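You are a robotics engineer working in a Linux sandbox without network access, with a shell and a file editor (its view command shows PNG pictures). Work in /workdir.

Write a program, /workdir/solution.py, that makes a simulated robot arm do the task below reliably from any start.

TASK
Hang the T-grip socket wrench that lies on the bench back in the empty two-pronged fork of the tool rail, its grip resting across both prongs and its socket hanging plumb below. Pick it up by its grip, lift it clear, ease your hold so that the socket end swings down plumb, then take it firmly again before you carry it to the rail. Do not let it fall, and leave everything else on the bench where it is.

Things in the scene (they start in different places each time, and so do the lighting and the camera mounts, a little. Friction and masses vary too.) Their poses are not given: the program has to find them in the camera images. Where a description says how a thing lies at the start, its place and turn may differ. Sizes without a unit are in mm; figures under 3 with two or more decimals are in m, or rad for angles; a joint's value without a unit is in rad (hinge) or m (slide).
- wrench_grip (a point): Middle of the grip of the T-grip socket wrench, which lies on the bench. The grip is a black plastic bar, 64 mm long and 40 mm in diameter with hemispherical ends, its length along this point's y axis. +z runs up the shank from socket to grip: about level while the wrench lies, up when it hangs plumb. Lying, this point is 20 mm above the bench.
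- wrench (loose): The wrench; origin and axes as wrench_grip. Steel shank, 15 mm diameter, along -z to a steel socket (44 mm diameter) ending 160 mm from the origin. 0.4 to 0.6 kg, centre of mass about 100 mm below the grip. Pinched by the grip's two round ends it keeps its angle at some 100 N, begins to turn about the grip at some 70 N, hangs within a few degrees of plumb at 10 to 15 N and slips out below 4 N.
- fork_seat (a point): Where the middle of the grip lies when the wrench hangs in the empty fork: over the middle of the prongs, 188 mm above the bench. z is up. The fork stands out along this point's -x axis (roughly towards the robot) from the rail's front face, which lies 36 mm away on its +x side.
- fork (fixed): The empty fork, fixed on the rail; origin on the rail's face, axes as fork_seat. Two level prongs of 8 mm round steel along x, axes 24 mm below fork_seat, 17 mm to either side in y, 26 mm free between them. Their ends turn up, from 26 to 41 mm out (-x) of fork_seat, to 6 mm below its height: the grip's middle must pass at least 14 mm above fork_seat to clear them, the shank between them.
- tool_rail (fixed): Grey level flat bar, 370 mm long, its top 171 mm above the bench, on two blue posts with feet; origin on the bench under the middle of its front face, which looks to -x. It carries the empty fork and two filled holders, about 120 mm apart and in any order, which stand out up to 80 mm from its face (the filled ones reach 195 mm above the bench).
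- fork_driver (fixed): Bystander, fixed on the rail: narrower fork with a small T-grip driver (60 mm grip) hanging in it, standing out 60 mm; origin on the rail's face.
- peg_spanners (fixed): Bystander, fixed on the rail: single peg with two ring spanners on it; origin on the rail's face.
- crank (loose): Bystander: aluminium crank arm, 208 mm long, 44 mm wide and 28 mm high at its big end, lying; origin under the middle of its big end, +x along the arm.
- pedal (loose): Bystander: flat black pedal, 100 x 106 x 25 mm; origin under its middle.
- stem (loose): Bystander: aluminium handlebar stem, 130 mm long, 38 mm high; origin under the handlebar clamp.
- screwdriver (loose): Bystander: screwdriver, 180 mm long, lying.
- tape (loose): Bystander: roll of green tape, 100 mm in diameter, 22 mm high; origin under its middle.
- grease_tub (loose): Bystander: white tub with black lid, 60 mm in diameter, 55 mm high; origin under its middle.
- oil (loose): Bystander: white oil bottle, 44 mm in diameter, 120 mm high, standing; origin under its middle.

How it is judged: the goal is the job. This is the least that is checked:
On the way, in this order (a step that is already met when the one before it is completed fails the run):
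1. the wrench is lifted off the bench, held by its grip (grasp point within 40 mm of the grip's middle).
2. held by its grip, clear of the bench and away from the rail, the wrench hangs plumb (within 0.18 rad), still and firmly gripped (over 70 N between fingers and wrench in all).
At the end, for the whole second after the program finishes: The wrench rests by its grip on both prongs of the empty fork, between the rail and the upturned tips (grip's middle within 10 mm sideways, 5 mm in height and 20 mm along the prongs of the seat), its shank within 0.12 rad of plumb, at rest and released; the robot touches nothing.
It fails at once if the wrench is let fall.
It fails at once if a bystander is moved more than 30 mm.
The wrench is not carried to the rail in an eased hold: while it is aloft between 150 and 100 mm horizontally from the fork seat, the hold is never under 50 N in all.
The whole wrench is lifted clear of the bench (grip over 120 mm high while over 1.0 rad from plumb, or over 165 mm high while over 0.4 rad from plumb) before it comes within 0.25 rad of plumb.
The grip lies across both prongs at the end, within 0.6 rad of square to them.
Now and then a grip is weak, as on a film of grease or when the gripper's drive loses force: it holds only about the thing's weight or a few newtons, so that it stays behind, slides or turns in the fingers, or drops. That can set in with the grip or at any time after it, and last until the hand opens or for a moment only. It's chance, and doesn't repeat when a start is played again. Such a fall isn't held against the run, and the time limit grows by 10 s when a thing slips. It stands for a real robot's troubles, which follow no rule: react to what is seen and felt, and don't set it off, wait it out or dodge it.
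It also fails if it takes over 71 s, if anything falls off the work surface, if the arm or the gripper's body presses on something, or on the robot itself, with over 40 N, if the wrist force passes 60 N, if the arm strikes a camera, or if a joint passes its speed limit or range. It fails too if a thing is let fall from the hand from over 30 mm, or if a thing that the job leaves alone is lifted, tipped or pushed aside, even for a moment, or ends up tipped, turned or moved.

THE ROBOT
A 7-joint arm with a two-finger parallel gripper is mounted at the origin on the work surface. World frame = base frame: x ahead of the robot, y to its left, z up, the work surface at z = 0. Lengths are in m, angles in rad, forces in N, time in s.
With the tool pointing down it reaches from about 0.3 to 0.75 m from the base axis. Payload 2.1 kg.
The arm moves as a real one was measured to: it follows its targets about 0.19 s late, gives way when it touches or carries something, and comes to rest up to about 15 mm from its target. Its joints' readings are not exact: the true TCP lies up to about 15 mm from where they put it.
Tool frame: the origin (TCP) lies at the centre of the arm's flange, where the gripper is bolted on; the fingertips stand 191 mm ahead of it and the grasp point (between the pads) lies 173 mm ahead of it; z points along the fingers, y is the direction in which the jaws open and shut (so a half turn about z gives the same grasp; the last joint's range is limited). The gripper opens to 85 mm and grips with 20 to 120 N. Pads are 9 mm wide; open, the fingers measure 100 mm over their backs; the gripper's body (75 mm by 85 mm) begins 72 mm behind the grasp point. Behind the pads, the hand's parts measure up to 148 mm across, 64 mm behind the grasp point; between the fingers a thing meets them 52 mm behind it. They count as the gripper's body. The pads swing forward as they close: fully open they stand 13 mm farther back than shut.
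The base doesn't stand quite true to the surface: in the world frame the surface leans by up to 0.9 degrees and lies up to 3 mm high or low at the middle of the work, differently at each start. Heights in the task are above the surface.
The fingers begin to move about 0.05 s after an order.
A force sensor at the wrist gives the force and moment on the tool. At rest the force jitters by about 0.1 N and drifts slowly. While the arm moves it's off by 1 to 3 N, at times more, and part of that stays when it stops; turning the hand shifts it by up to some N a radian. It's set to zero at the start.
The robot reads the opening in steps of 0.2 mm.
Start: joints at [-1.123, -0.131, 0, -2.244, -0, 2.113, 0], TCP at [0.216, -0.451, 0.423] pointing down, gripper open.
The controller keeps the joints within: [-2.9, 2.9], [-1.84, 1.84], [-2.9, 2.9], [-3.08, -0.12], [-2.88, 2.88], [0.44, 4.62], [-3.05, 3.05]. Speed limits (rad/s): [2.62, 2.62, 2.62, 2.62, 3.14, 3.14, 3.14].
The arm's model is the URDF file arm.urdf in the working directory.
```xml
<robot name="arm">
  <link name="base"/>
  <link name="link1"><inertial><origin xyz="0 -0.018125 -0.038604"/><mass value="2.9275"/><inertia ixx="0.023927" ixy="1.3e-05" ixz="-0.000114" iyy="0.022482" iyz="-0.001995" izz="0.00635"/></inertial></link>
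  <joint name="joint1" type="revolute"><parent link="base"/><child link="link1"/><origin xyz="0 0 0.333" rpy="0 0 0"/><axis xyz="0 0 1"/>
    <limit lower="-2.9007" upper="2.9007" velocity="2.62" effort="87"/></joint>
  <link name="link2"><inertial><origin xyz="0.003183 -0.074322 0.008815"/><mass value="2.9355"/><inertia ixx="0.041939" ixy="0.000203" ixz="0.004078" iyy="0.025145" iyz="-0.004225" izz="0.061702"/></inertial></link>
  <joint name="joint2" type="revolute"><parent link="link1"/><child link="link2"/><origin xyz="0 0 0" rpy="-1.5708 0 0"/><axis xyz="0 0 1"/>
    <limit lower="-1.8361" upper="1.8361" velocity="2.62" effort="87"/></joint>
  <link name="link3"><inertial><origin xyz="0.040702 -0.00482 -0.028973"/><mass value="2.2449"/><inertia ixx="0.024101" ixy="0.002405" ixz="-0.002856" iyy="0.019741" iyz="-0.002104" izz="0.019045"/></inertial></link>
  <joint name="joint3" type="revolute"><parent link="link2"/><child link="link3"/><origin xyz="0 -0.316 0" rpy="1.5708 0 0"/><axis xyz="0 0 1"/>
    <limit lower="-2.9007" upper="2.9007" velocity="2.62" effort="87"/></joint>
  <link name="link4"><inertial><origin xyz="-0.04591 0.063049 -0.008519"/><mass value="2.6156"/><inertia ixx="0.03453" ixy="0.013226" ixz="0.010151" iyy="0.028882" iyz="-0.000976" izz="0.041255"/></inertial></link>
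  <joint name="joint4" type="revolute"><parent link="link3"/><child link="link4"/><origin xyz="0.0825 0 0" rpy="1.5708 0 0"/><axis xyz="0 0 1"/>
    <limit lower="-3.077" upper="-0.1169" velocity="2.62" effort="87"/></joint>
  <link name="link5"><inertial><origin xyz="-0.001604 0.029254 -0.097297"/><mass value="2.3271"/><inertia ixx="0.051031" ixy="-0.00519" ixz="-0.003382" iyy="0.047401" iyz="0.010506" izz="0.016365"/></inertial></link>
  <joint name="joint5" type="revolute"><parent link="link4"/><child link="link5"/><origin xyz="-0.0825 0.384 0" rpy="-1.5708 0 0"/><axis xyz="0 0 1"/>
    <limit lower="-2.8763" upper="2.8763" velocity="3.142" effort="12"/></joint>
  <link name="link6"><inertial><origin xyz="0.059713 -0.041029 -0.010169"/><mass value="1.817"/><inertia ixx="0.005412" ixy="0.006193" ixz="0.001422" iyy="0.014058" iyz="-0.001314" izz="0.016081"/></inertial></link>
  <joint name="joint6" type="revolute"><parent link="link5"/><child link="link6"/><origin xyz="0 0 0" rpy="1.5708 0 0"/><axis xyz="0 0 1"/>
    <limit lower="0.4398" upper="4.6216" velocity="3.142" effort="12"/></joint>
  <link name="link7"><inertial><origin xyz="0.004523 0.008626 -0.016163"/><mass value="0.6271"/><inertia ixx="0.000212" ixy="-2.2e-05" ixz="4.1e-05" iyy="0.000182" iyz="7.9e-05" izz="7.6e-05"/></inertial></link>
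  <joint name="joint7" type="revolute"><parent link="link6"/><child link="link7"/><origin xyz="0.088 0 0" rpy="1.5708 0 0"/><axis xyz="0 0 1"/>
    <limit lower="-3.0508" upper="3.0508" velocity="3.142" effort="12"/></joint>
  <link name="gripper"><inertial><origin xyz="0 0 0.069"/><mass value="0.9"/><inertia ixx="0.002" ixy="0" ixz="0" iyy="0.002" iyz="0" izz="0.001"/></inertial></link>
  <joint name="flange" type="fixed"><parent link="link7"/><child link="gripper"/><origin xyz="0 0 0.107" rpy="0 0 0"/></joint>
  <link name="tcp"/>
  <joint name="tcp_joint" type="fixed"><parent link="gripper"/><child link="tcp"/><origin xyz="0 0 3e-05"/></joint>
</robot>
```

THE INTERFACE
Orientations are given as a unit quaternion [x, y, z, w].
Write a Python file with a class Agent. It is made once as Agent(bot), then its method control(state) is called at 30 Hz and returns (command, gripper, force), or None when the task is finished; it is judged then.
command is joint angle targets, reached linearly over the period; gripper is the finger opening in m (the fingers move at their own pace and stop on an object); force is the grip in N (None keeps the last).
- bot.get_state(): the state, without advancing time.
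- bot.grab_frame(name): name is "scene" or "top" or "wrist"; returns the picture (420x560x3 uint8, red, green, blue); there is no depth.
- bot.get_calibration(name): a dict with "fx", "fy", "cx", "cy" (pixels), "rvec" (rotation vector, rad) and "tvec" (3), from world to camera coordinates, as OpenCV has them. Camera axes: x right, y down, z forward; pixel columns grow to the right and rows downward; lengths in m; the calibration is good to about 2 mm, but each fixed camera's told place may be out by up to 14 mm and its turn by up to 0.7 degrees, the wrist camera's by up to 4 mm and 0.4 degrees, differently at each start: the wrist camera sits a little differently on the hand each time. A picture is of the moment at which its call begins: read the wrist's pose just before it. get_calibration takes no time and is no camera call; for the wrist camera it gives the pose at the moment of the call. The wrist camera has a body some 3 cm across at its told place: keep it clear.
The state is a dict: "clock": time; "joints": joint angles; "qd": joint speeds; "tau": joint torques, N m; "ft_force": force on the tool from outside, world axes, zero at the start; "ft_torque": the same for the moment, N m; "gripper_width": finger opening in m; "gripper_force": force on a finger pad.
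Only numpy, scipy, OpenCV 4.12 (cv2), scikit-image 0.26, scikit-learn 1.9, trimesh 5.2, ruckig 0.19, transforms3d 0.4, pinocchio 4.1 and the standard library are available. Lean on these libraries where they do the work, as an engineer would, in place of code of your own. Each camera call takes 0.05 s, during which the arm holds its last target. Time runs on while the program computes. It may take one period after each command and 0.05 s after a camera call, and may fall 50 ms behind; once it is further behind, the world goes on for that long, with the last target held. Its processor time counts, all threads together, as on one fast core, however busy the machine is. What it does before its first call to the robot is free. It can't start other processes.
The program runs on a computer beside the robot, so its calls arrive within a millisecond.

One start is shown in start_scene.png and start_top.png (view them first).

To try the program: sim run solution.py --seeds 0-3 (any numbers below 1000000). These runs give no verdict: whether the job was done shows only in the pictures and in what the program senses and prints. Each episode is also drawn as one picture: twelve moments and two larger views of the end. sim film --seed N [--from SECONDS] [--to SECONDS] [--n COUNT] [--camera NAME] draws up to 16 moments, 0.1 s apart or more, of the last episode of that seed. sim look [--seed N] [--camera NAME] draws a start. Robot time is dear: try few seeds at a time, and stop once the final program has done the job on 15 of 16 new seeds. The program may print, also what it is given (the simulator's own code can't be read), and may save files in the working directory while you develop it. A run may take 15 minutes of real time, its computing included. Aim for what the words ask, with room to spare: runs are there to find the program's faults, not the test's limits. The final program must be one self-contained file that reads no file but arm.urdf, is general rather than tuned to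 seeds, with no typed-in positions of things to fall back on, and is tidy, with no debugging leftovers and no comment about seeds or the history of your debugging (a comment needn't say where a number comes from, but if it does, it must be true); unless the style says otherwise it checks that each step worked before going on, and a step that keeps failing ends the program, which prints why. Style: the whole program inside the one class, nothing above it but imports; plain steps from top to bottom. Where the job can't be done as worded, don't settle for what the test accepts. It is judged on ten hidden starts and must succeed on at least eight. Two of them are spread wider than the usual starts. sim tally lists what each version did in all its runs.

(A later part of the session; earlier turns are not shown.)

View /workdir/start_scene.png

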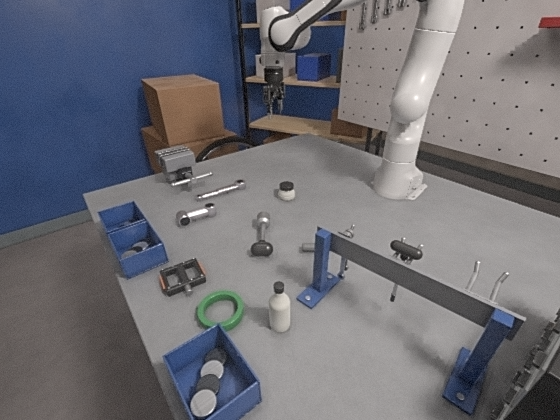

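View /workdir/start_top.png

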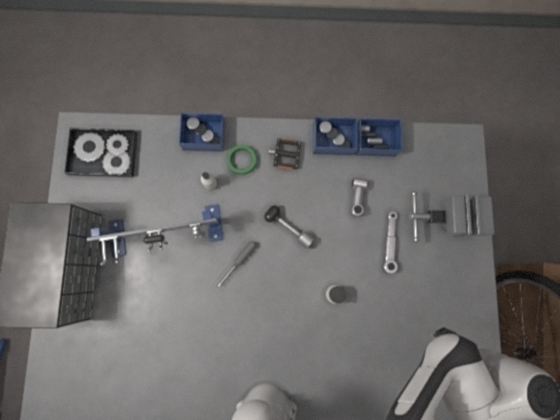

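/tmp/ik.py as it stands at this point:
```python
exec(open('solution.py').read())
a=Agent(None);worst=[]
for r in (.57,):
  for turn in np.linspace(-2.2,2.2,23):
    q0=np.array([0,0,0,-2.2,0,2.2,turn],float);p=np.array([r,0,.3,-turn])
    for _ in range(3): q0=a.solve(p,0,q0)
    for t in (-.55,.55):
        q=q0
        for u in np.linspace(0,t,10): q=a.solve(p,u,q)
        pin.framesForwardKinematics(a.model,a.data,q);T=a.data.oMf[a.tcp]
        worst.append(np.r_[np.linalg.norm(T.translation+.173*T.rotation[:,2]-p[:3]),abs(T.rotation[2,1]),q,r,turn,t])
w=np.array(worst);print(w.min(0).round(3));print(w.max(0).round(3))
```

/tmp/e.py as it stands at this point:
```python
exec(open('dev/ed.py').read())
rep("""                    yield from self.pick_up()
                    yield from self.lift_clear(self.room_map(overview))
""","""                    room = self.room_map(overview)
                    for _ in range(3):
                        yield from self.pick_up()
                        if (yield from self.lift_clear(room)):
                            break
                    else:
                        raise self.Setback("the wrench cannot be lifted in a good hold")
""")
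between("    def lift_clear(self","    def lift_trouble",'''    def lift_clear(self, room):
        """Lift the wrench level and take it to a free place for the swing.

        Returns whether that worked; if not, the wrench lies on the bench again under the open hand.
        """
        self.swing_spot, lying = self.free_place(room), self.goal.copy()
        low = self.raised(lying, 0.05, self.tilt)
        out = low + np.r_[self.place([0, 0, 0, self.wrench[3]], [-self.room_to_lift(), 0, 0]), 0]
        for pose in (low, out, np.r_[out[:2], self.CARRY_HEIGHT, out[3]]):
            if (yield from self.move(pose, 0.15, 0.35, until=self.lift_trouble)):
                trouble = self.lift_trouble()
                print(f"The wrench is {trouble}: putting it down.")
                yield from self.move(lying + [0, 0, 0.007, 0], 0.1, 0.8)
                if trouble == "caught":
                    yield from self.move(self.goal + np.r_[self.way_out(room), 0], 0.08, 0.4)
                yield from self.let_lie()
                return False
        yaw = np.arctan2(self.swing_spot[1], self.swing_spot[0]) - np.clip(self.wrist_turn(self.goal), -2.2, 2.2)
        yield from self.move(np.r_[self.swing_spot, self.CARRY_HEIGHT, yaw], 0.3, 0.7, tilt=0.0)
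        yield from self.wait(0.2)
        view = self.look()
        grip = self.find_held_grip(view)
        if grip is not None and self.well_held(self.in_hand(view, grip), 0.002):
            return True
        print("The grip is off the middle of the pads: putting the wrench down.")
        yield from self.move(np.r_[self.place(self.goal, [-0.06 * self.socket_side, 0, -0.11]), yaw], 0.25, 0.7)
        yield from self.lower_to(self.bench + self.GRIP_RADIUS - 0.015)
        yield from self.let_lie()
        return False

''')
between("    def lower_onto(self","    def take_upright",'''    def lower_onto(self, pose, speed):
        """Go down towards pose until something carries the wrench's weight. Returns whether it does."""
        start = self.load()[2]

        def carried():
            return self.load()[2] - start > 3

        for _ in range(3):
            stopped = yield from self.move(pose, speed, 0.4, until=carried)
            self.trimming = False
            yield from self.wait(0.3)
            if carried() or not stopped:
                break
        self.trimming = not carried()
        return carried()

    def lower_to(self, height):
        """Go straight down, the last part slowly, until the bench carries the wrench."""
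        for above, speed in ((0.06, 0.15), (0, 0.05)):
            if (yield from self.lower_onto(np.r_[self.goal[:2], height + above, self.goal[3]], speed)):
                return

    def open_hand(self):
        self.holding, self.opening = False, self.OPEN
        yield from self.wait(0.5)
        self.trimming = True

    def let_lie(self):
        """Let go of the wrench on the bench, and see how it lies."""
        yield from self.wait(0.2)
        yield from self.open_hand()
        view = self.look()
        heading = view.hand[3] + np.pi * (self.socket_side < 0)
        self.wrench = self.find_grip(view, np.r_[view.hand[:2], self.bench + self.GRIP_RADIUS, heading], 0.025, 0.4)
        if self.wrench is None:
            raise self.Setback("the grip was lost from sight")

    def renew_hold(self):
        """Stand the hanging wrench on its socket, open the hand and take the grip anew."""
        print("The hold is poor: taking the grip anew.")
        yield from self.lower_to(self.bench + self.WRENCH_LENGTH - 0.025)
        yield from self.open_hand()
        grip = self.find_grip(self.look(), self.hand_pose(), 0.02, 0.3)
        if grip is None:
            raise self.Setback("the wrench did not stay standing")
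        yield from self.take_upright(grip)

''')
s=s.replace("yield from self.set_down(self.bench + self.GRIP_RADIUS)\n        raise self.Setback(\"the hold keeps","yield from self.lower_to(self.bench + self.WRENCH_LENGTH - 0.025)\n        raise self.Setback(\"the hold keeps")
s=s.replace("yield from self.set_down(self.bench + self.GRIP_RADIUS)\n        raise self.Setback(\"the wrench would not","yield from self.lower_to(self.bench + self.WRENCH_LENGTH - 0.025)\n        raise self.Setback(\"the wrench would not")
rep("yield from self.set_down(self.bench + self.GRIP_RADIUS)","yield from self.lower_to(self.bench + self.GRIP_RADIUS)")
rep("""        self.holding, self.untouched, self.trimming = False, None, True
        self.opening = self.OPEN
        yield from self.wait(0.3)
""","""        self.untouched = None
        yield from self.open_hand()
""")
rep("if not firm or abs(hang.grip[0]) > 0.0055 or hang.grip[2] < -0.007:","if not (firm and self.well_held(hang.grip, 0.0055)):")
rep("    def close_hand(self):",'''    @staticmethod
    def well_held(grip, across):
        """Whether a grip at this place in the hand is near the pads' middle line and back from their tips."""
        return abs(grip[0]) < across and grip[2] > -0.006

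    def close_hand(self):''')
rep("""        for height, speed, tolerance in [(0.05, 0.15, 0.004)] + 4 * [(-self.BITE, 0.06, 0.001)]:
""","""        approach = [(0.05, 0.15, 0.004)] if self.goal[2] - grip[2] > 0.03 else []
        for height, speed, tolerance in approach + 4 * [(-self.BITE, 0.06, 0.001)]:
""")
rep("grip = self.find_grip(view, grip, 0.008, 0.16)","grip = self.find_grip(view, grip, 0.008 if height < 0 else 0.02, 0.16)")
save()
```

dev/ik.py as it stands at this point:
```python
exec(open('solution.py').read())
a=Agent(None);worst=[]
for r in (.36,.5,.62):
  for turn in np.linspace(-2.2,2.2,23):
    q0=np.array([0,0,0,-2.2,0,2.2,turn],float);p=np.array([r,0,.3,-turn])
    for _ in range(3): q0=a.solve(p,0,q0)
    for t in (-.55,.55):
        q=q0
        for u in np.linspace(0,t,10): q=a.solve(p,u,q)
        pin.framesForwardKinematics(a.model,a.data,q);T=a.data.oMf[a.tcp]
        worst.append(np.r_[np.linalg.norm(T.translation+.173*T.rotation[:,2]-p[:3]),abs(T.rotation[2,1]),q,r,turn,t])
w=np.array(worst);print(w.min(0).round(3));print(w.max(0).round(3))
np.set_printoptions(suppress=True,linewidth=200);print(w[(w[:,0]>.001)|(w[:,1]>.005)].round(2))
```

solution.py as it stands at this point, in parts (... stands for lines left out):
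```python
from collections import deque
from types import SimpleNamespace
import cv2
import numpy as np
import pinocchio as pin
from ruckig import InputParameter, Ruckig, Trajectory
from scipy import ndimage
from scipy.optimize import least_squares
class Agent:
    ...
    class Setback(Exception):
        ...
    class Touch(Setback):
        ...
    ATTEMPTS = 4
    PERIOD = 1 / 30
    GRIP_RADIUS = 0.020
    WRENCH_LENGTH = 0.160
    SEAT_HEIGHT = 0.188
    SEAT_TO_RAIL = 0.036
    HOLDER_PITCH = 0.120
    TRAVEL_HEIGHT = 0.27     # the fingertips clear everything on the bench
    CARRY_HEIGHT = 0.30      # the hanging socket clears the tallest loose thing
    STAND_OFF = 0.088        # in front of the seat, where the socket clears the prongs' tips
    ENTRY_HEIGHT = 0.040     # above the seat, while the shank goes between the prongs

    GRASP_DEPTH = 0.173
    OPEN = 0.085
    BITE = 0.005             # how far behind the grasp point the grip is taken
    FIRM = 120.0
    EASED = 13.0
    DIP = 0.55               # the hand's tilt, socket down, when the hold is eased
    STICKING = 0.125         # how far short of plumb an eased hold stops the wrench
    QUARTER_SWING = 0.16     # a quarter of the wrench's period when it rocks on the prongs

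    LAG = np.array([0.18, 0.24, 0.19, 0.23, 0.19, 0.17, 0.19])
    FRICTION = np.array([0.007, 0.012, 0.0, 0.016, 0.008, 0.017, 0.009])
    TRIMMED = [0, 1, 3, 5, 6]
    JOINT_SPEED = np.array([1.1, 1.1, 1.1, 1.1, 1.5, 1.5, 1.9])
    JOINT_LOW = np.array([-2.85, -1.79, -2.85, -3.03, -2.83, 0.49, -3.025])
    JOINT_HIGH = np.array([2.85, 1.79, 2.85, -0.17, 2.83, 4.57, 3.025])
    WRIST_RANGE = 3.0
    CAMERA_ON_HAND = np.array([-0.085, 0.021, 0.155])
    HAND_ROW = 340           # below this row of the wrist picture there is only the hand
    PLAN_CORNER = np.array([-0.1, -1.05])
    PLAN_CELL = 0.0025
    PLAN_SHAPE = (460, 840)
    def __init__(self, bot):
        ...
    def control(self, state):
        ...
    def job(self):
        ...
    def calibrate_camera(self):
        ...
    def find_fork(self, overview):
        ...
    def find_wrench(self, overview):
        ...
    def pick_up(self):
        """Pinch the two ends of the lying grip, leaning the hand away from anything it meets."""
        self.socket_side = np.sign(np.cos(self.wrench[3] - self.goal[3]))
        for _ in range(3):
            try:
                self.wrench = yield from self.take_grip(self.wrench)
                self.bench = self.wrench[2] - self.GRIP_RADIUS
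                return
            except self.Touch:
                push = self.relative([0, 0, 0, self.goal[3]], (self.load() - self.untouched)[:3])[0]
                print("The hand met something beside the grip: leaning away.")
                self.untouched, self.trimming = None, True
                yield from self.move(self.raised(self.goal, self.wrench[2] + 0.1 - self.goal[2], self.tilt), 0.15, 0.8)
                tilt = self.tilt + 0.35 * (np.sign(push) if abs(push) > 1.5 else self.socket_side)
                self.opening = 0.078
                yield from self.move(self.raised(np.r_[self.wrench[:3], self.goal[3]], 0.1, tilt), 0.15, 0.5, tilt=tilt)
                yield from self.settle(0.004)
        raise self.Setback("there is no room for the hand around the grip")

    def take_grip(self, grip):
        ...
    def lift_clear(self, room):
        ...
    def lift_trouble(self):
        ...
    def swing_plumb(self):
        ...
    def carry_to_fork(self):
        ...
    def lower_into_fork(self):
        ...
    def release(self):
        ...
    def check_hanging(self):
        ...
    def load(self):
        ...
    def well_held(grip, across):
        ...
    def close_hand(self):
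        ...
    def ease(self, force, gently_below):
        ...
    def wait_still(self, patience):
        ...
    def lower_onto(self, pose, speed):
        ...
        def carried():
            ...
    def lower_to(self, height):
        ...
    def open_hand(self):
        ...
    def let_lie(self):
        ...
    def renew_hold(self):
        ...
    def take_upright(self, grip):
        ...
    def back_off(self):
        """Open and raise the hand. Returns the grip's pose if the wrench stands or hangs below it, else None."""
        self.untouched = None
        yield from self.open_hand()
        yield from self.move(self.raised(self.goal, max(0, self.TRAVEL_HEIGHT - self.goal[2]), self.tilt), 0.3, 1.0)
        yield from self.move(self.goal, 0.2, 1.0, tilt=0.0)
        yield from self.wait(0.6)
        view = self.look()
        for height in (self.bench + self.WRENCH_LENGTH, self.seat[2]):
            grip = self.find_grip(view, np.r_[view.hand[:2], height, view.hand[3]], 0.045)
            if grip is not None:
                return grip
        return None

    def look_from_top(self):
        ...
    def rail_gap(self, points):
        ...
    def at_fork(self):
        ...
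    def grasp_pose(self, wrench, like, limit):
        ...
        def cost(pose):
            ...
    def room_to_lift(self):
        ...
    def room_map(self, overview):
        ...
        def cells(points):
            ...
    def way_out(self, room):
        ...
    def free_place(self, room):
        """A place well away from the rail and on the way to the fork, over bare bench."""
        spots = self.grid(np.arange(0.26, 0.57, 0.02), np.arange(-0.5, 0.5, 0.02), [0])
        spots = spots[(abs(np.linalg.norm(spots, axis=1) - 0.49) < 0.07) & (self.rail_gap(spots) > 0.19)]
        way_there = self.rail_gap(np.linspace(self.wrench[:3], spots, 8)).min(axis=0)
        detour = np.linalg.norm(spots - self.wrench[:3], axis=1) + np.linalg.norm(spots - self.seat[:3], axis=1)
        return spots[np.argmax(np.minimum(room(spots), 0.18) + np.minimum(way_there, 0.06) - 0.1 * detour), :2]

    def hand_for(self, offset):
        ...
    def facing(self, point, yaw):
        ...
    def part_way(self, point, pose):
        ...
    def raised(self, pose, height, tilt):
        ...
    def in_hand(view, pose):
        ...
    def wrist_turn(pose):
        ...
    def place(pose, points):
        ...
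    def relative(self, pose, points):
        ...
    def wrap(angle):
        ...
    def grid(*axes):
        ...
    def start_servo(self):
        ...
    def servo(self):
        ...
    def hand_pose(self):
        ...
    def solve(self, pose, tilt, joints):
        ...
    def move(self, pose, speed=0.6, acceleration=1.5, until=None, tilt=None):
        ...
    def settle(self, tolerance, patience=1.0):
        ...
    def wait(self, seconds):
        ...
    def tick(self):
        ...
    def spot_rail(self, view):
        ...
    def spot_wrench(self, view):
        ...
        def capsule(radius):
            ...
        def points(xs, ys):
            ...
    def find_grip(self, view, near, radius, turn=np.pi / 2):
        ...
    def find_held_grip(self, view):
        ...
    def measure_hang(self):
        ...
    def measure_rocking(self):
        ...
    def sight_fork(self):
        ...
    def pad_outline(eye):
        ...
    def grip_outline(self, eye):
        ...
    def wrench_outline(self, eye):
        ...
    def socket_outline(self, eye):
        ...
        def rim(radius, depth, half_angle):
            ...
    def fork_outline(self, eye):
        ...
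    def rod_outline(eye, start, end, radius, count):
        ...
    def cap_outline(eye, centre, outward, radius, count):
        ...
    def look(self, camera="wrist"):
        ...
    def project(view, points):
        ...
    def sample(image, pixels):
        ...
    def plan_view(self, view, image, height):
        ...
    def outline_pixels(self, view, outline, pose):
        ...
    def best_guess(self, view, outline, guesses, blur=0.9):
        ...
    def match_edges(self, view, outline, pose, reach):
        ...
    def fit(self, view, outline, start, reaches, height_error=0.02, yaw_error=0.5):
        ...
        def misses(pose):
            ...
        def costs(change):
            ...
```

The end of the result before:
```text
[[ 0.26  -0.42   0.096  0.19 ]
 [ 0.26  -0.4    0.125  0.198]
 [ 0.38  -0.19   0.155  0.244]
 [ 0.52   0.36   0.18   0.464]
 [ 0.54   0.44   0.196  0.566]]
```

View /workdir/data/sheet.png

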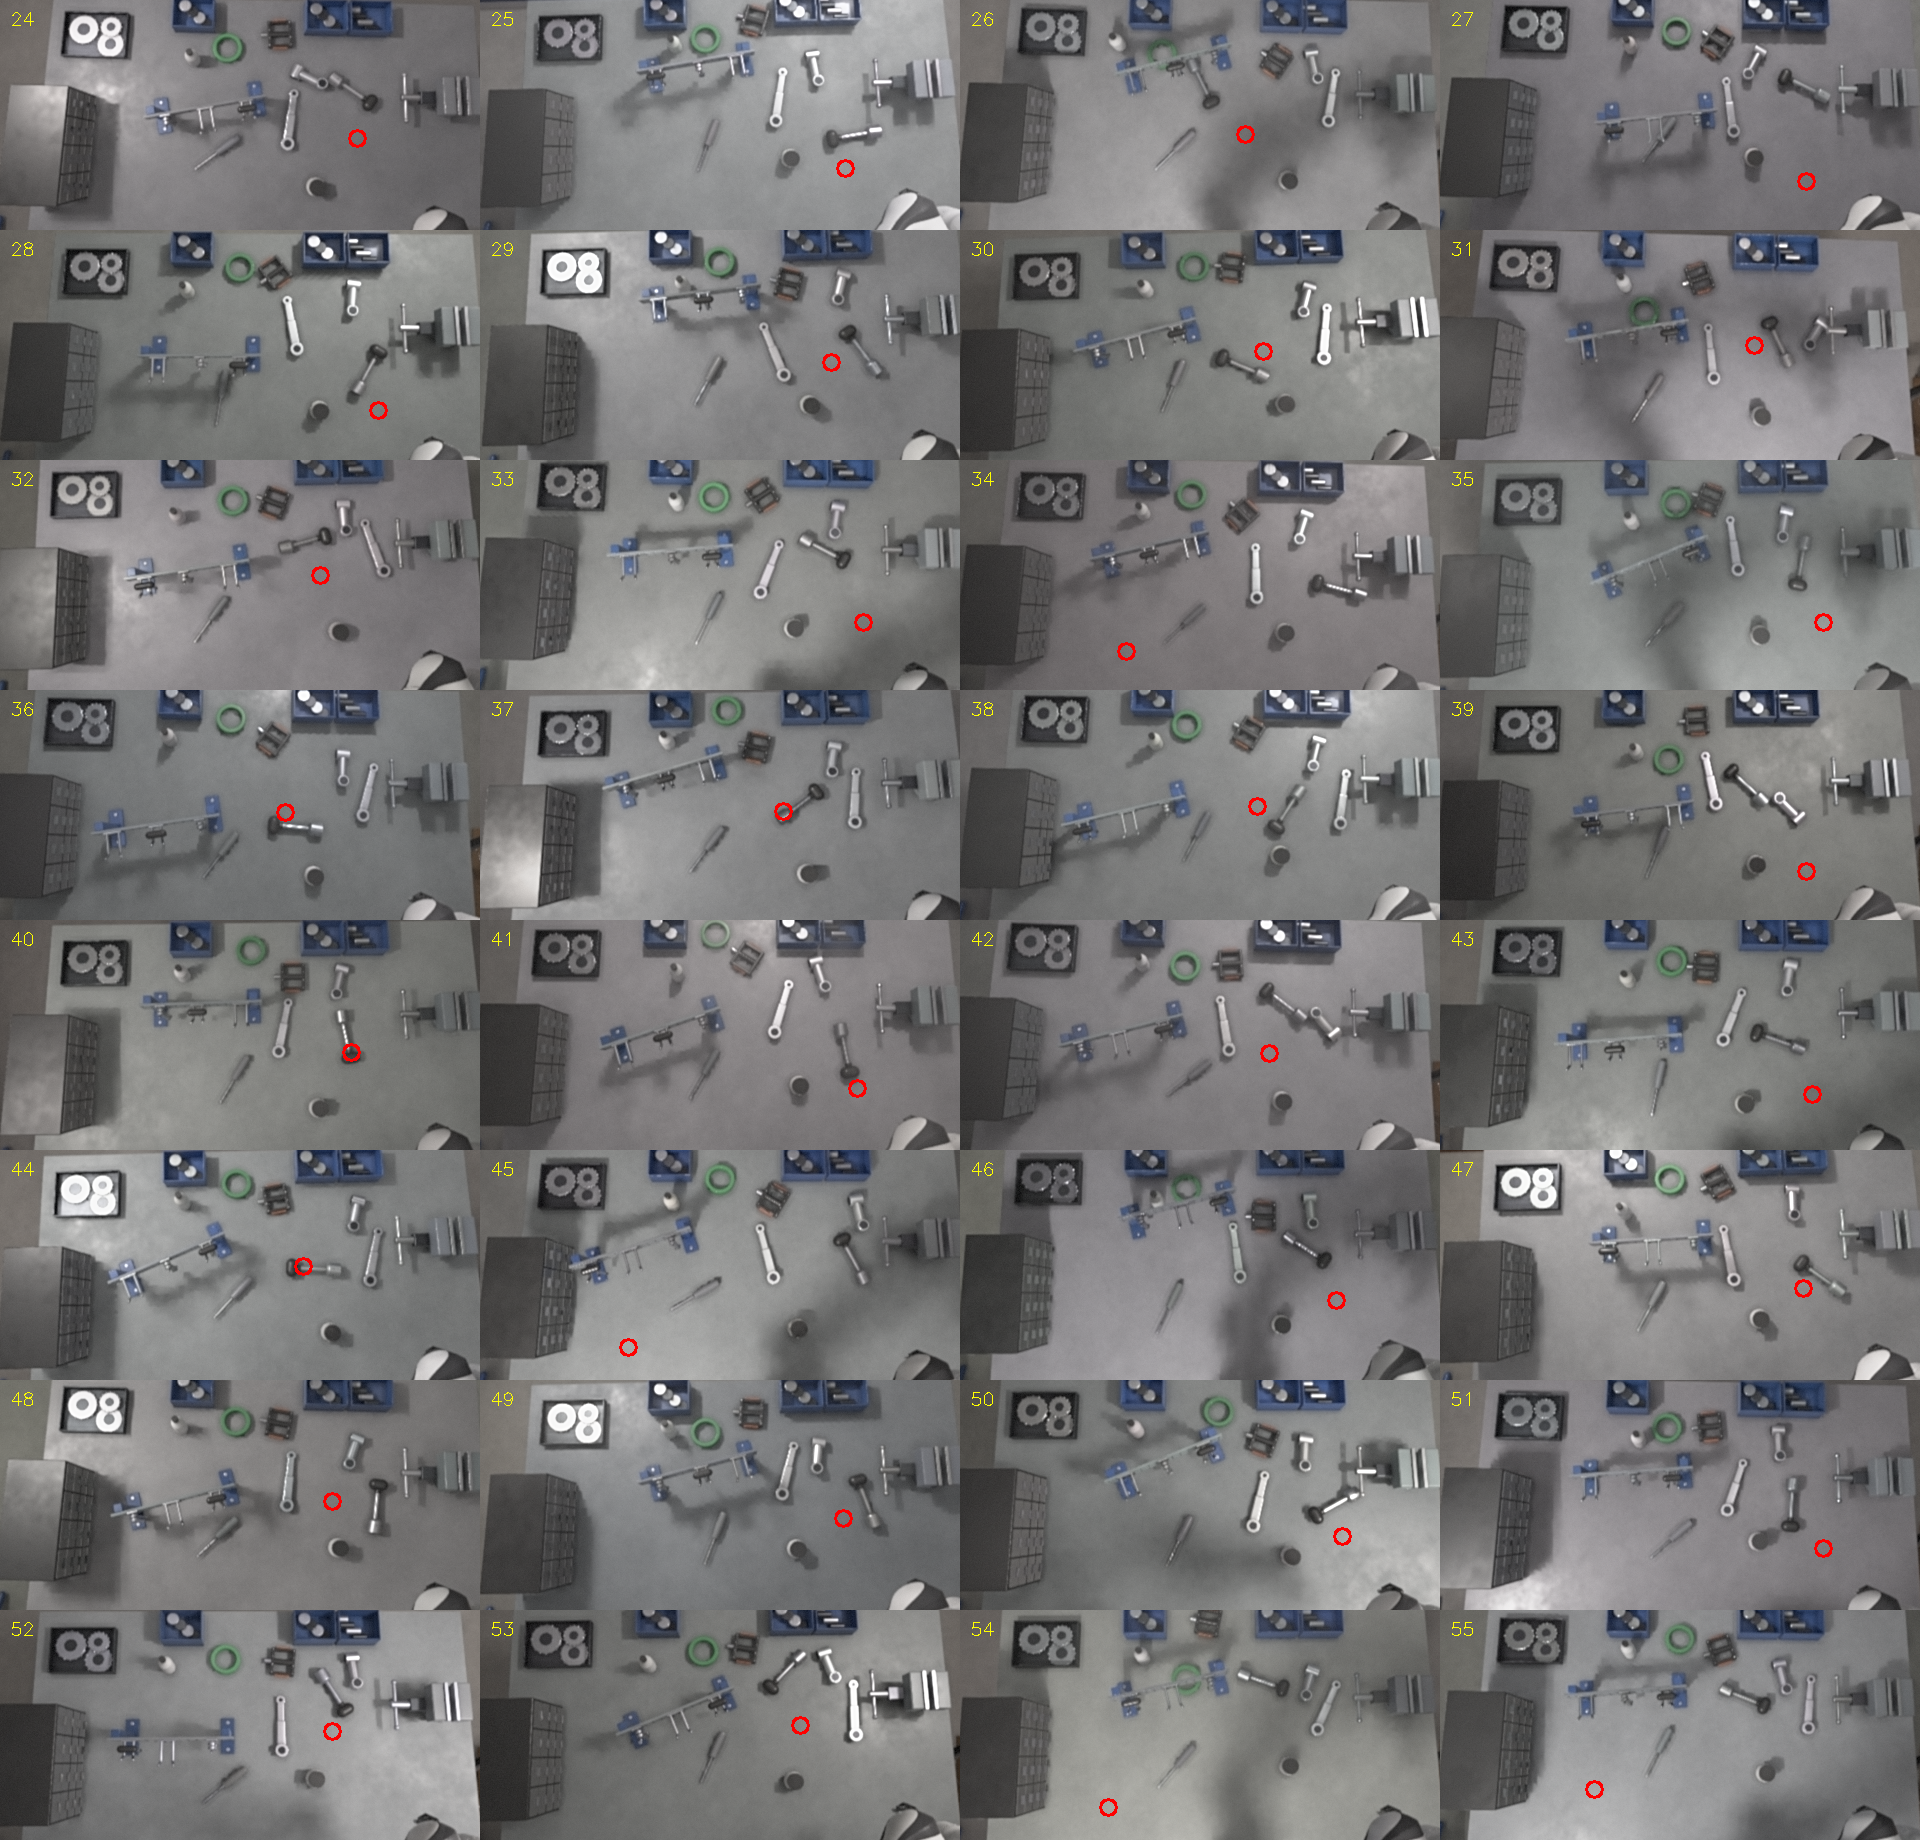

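```bash
cd /workdir && sim film --seed 31 --from 37 --to 56 --n 16 --camera wrist; sim tally | tail -3
```

```text
picture: /workdir/pics/part_6_31.png
version 14, dev/inj.py: 4 runs, on seeds 44,47,63,97; peak wrist force 11 N, highest fall 89 mm, largest shift of a thing to be left alone 0 mm
version 15, dev/inj.py: 4 runs, on seeds 26,31,44,95; peak wrist force 29 N, highest fall 114 mm, largest shift of a thing to be left alone 69 mm
The program as it stands hasn't run.
```

View /workdir/pics/part_6_31.png

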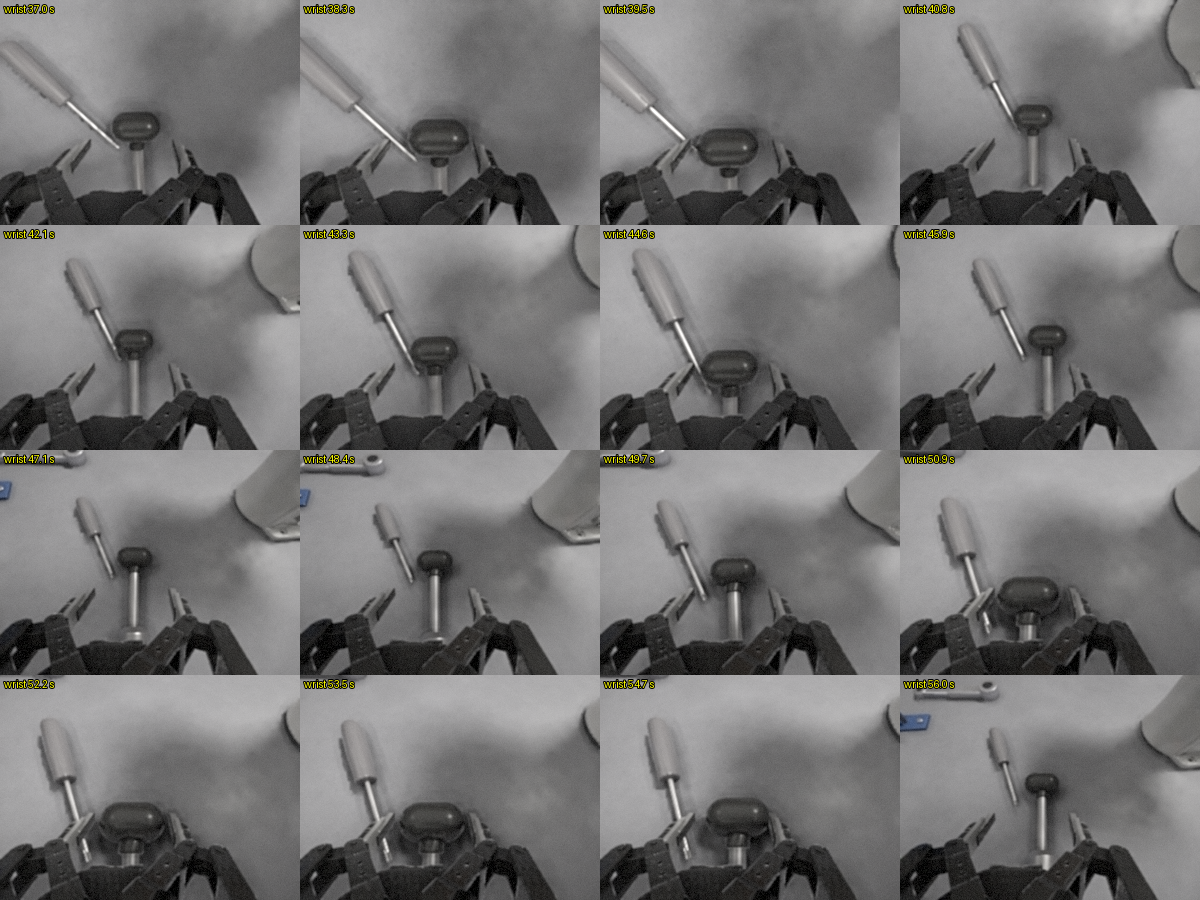

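```bash
cd /workdir && cat > /tmp/e.py <<'E'
exec(open('dev/ed.py').read())
rep("""        for _ in range(3):
            try:
                self.wrench = yield""","""        for leans in range(3):
            try:
                self.wrench = yield""")
rep("""            except self.Touch:
""","""            except self.Touch:
                if leans == 2:
                    raise
""")
rep("""        raise self.Setback("there is no room for the hand around the grip")
""","")
rep("""        yield from self.move(self.raised(self.goal, max(0, self.TRAVEL_HEIGHT - self.goal[2]), self.tilt), 0.3, 1.0)
        yield from self.move(self.goal, 0.2, 1.0, tilt=0.0)
""","""        if self.tilt and self.goal[2] < 0.1:
            yield from self.move(self.raised(self.goal, 0.08, self.tilt), 0.2, 1.0)
        height = max(self.goal[2], self.TRAVEL_HEIGHT)
        yield from self.move(np.r_[self.goal[:2], height, self.goal[3]], 0.3, 1.0, tilt=0.0)
""")
rep("self.in_hand(view, grip), 0.002)","self.in_hand(view, grip), 0.0015)")
rep("DIP = 0.55 ","DIP = 0.65 ")
rep("- 0.49) < 0.07)","- 0.495) < 0.06)")
save()
E
python /tmp/e.py; for r in .435 .555; do sed "s/for r in (.36,.5,.62)/for r in ($r,)/; /^np.set_print/d; s/(-.55,.55)/(-.65,.65)/" dev/ik.py > /tmp/ik.py; python /tmp/ik.py; done; sim run dev/dbg.py --seeds 78,84,14,19; sim tally | tail -2
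```

```text
[ 0.     0.    -0.354 -0.806 -0.    -2.957 -0.769  1.259 -2.522  0.435
 -2.2   -0.65 ]
[ 0.     0.     0.354  0.204  0.    -1.705  0.769  2.801  2.522  0.435
  2.2    0.65 ]
[ 0.     0.    -0.279 -0.344 -0.    -2.628 -0.804  0.998 -2.433  0.555
 -2.2   -0.65 ]
[ 0.     0.     0.279  0.692  0.    -0.956  0.804  2.933  2.433  0.555
  2.2    0.65 ]
seed 78: ran (38.54 s, 0.68 s of it while the program computed)
  peaks (forces smoothed over 0.04 s; joint_speed as a share of its limit): {'wrist_N': 8.88, 'joint_speed': 0.6}
  printed:
    13.0 took [-0.2  0.6  4.9] side -1.0 mount [-5.5 -1.   3.3] w58.3
    17.5 in air [-0.4 -0.1  3.4]
    24.8 hang (array([ 0.2, -0. ,  2.7]), array([-0.028, -0.007])) F13 w62.8
    25.3 hang (array([ 0.3, -0.1,  0.9]), array([-0.028, -0.007])) F130 w57.9
    28.2 hang (array([ 0.1, -0.1,  1.2]), array([-0.014, -0.014])) F130 w57.9
    rocking 0.0053
    on seat [-0.   0.8  0.3] 0.074
    The wrench hangs in the fork after 37.1 s.
    TAG 1799223157_2594
seed 84: ran (54.11 s, 1.29 s of it while the program computed)
  peaks (forces smoothed over 0.04 s; joint_speed as a share of its limit): {'wrist_N': 7.38, 'joint_speed': 0.6}
  printed:
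    Attempt 1 failed at 14.1 s: the grip is not held firmly.
    28.1 took [0.6 0.9 7.2] side -1.0 mount [-4.1  2.   4. ] w58.7
    32.8 in air [-0.1 -0.   6.9]
    39.7 hang (array([-0.1,  0.2,  6.4]), array([-0.041, -0.021])) F14 w62.8
    40.2 hang (array([ 0. , -0. ,  4.7]), array([-0.048, -0.021])) F129 w58.5
    43.9 hang (array([0.1, 0. , 4.7]), array([-0.034, -0.014])) F129 w58.5
    rocking 0.0030
    on seat [-0.  -0.8 -0.4] -0.011
    The wrench hangs in the fork after 52.7 s.
    TAG 1799223191_6457
seed 14: ran (43.68 s, 1.45 s of it while the program computed)
  peaks (forces smoothed over 0.04 s; joint_speed as a share of its limit): {'wrist_N': 10.61, 'joint_speed': 0.6}
  printed:
    17.1 took [ 1.  -0.1  4.6] side 1.0 mount [-4.1  0.7  1.9] w58.1
    21.6 in air [ 1.4 -0.2  1.8]
    30.5 hang (array([ 3.2, -0.1, -0.2]), array([ 0.034, -0.007])) F12 w62.6
    30.9 hang (array([ 3.6, -0.2, -2.5]), array([ 0.055, -0.014])) F128 w57.1
    33.9 hang (array([ 3.7, -0. , -2.1]), array([0.041, 0.014])) F128 w57.1
    rocking 0.0107
    on seat [0.1 0.4 0.4] -0.023
    The wrench hangs in the fork after 42.3 s.
    TAG 1799223165_4428
seed 19: ran (49.92 s, 0.97 s of it while the program computed)
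  peaks (forces smoothed over 0.04 s; joint_speed as a share of its limit): {'wrist_N': 5.65, 'joint_speed': 0.56}
  printed:
    The hand met something beside the grip: leaning away.
    21.9 took [-0.4 -0.8  4.9] side -1.0 mount [-3.3  3.8  3.6] w58.1
    27.2 in air [-0.4  0.1  3. ]
    34.7 hang (array([ 0.5, -0. ,  3.7]), array([ 0.007, -0.055])) F12 w62.8
    35.1 hang (array([ 0.7, -0.1,  1.9]), array([ 0.007, -0.055])) F130 w57.7
    39.7 hang (array([ 0.7, -0.1,  1.9]), array([-0.014, -0.034])) F130 w57.7
    rocking 0.0097
    on seat [-1.1 -0.8 -0.3] 0.031
    The wrench hangs in the fork after 48.5 s.
    TAG 1799223180_7966
seed 14 drawn, picture: /workdir/pics/film_41_14.png
seed 19 drawn, picture: /workdir/pics/film_41_19.png
seed 78 drawn, picture: /workdir/pics/film_41_78.png
seed 84 drawn, picture: /workdir/pics/film_41_84.png
4 run
version 16, dev/dbg.py: 4 runs, on seeds 14,19,78,84; peak wrist force 11 N, highest fall 0 mm, largest shift of a thing to be left alone 2 mm
The program as it stands hasn't run.
```

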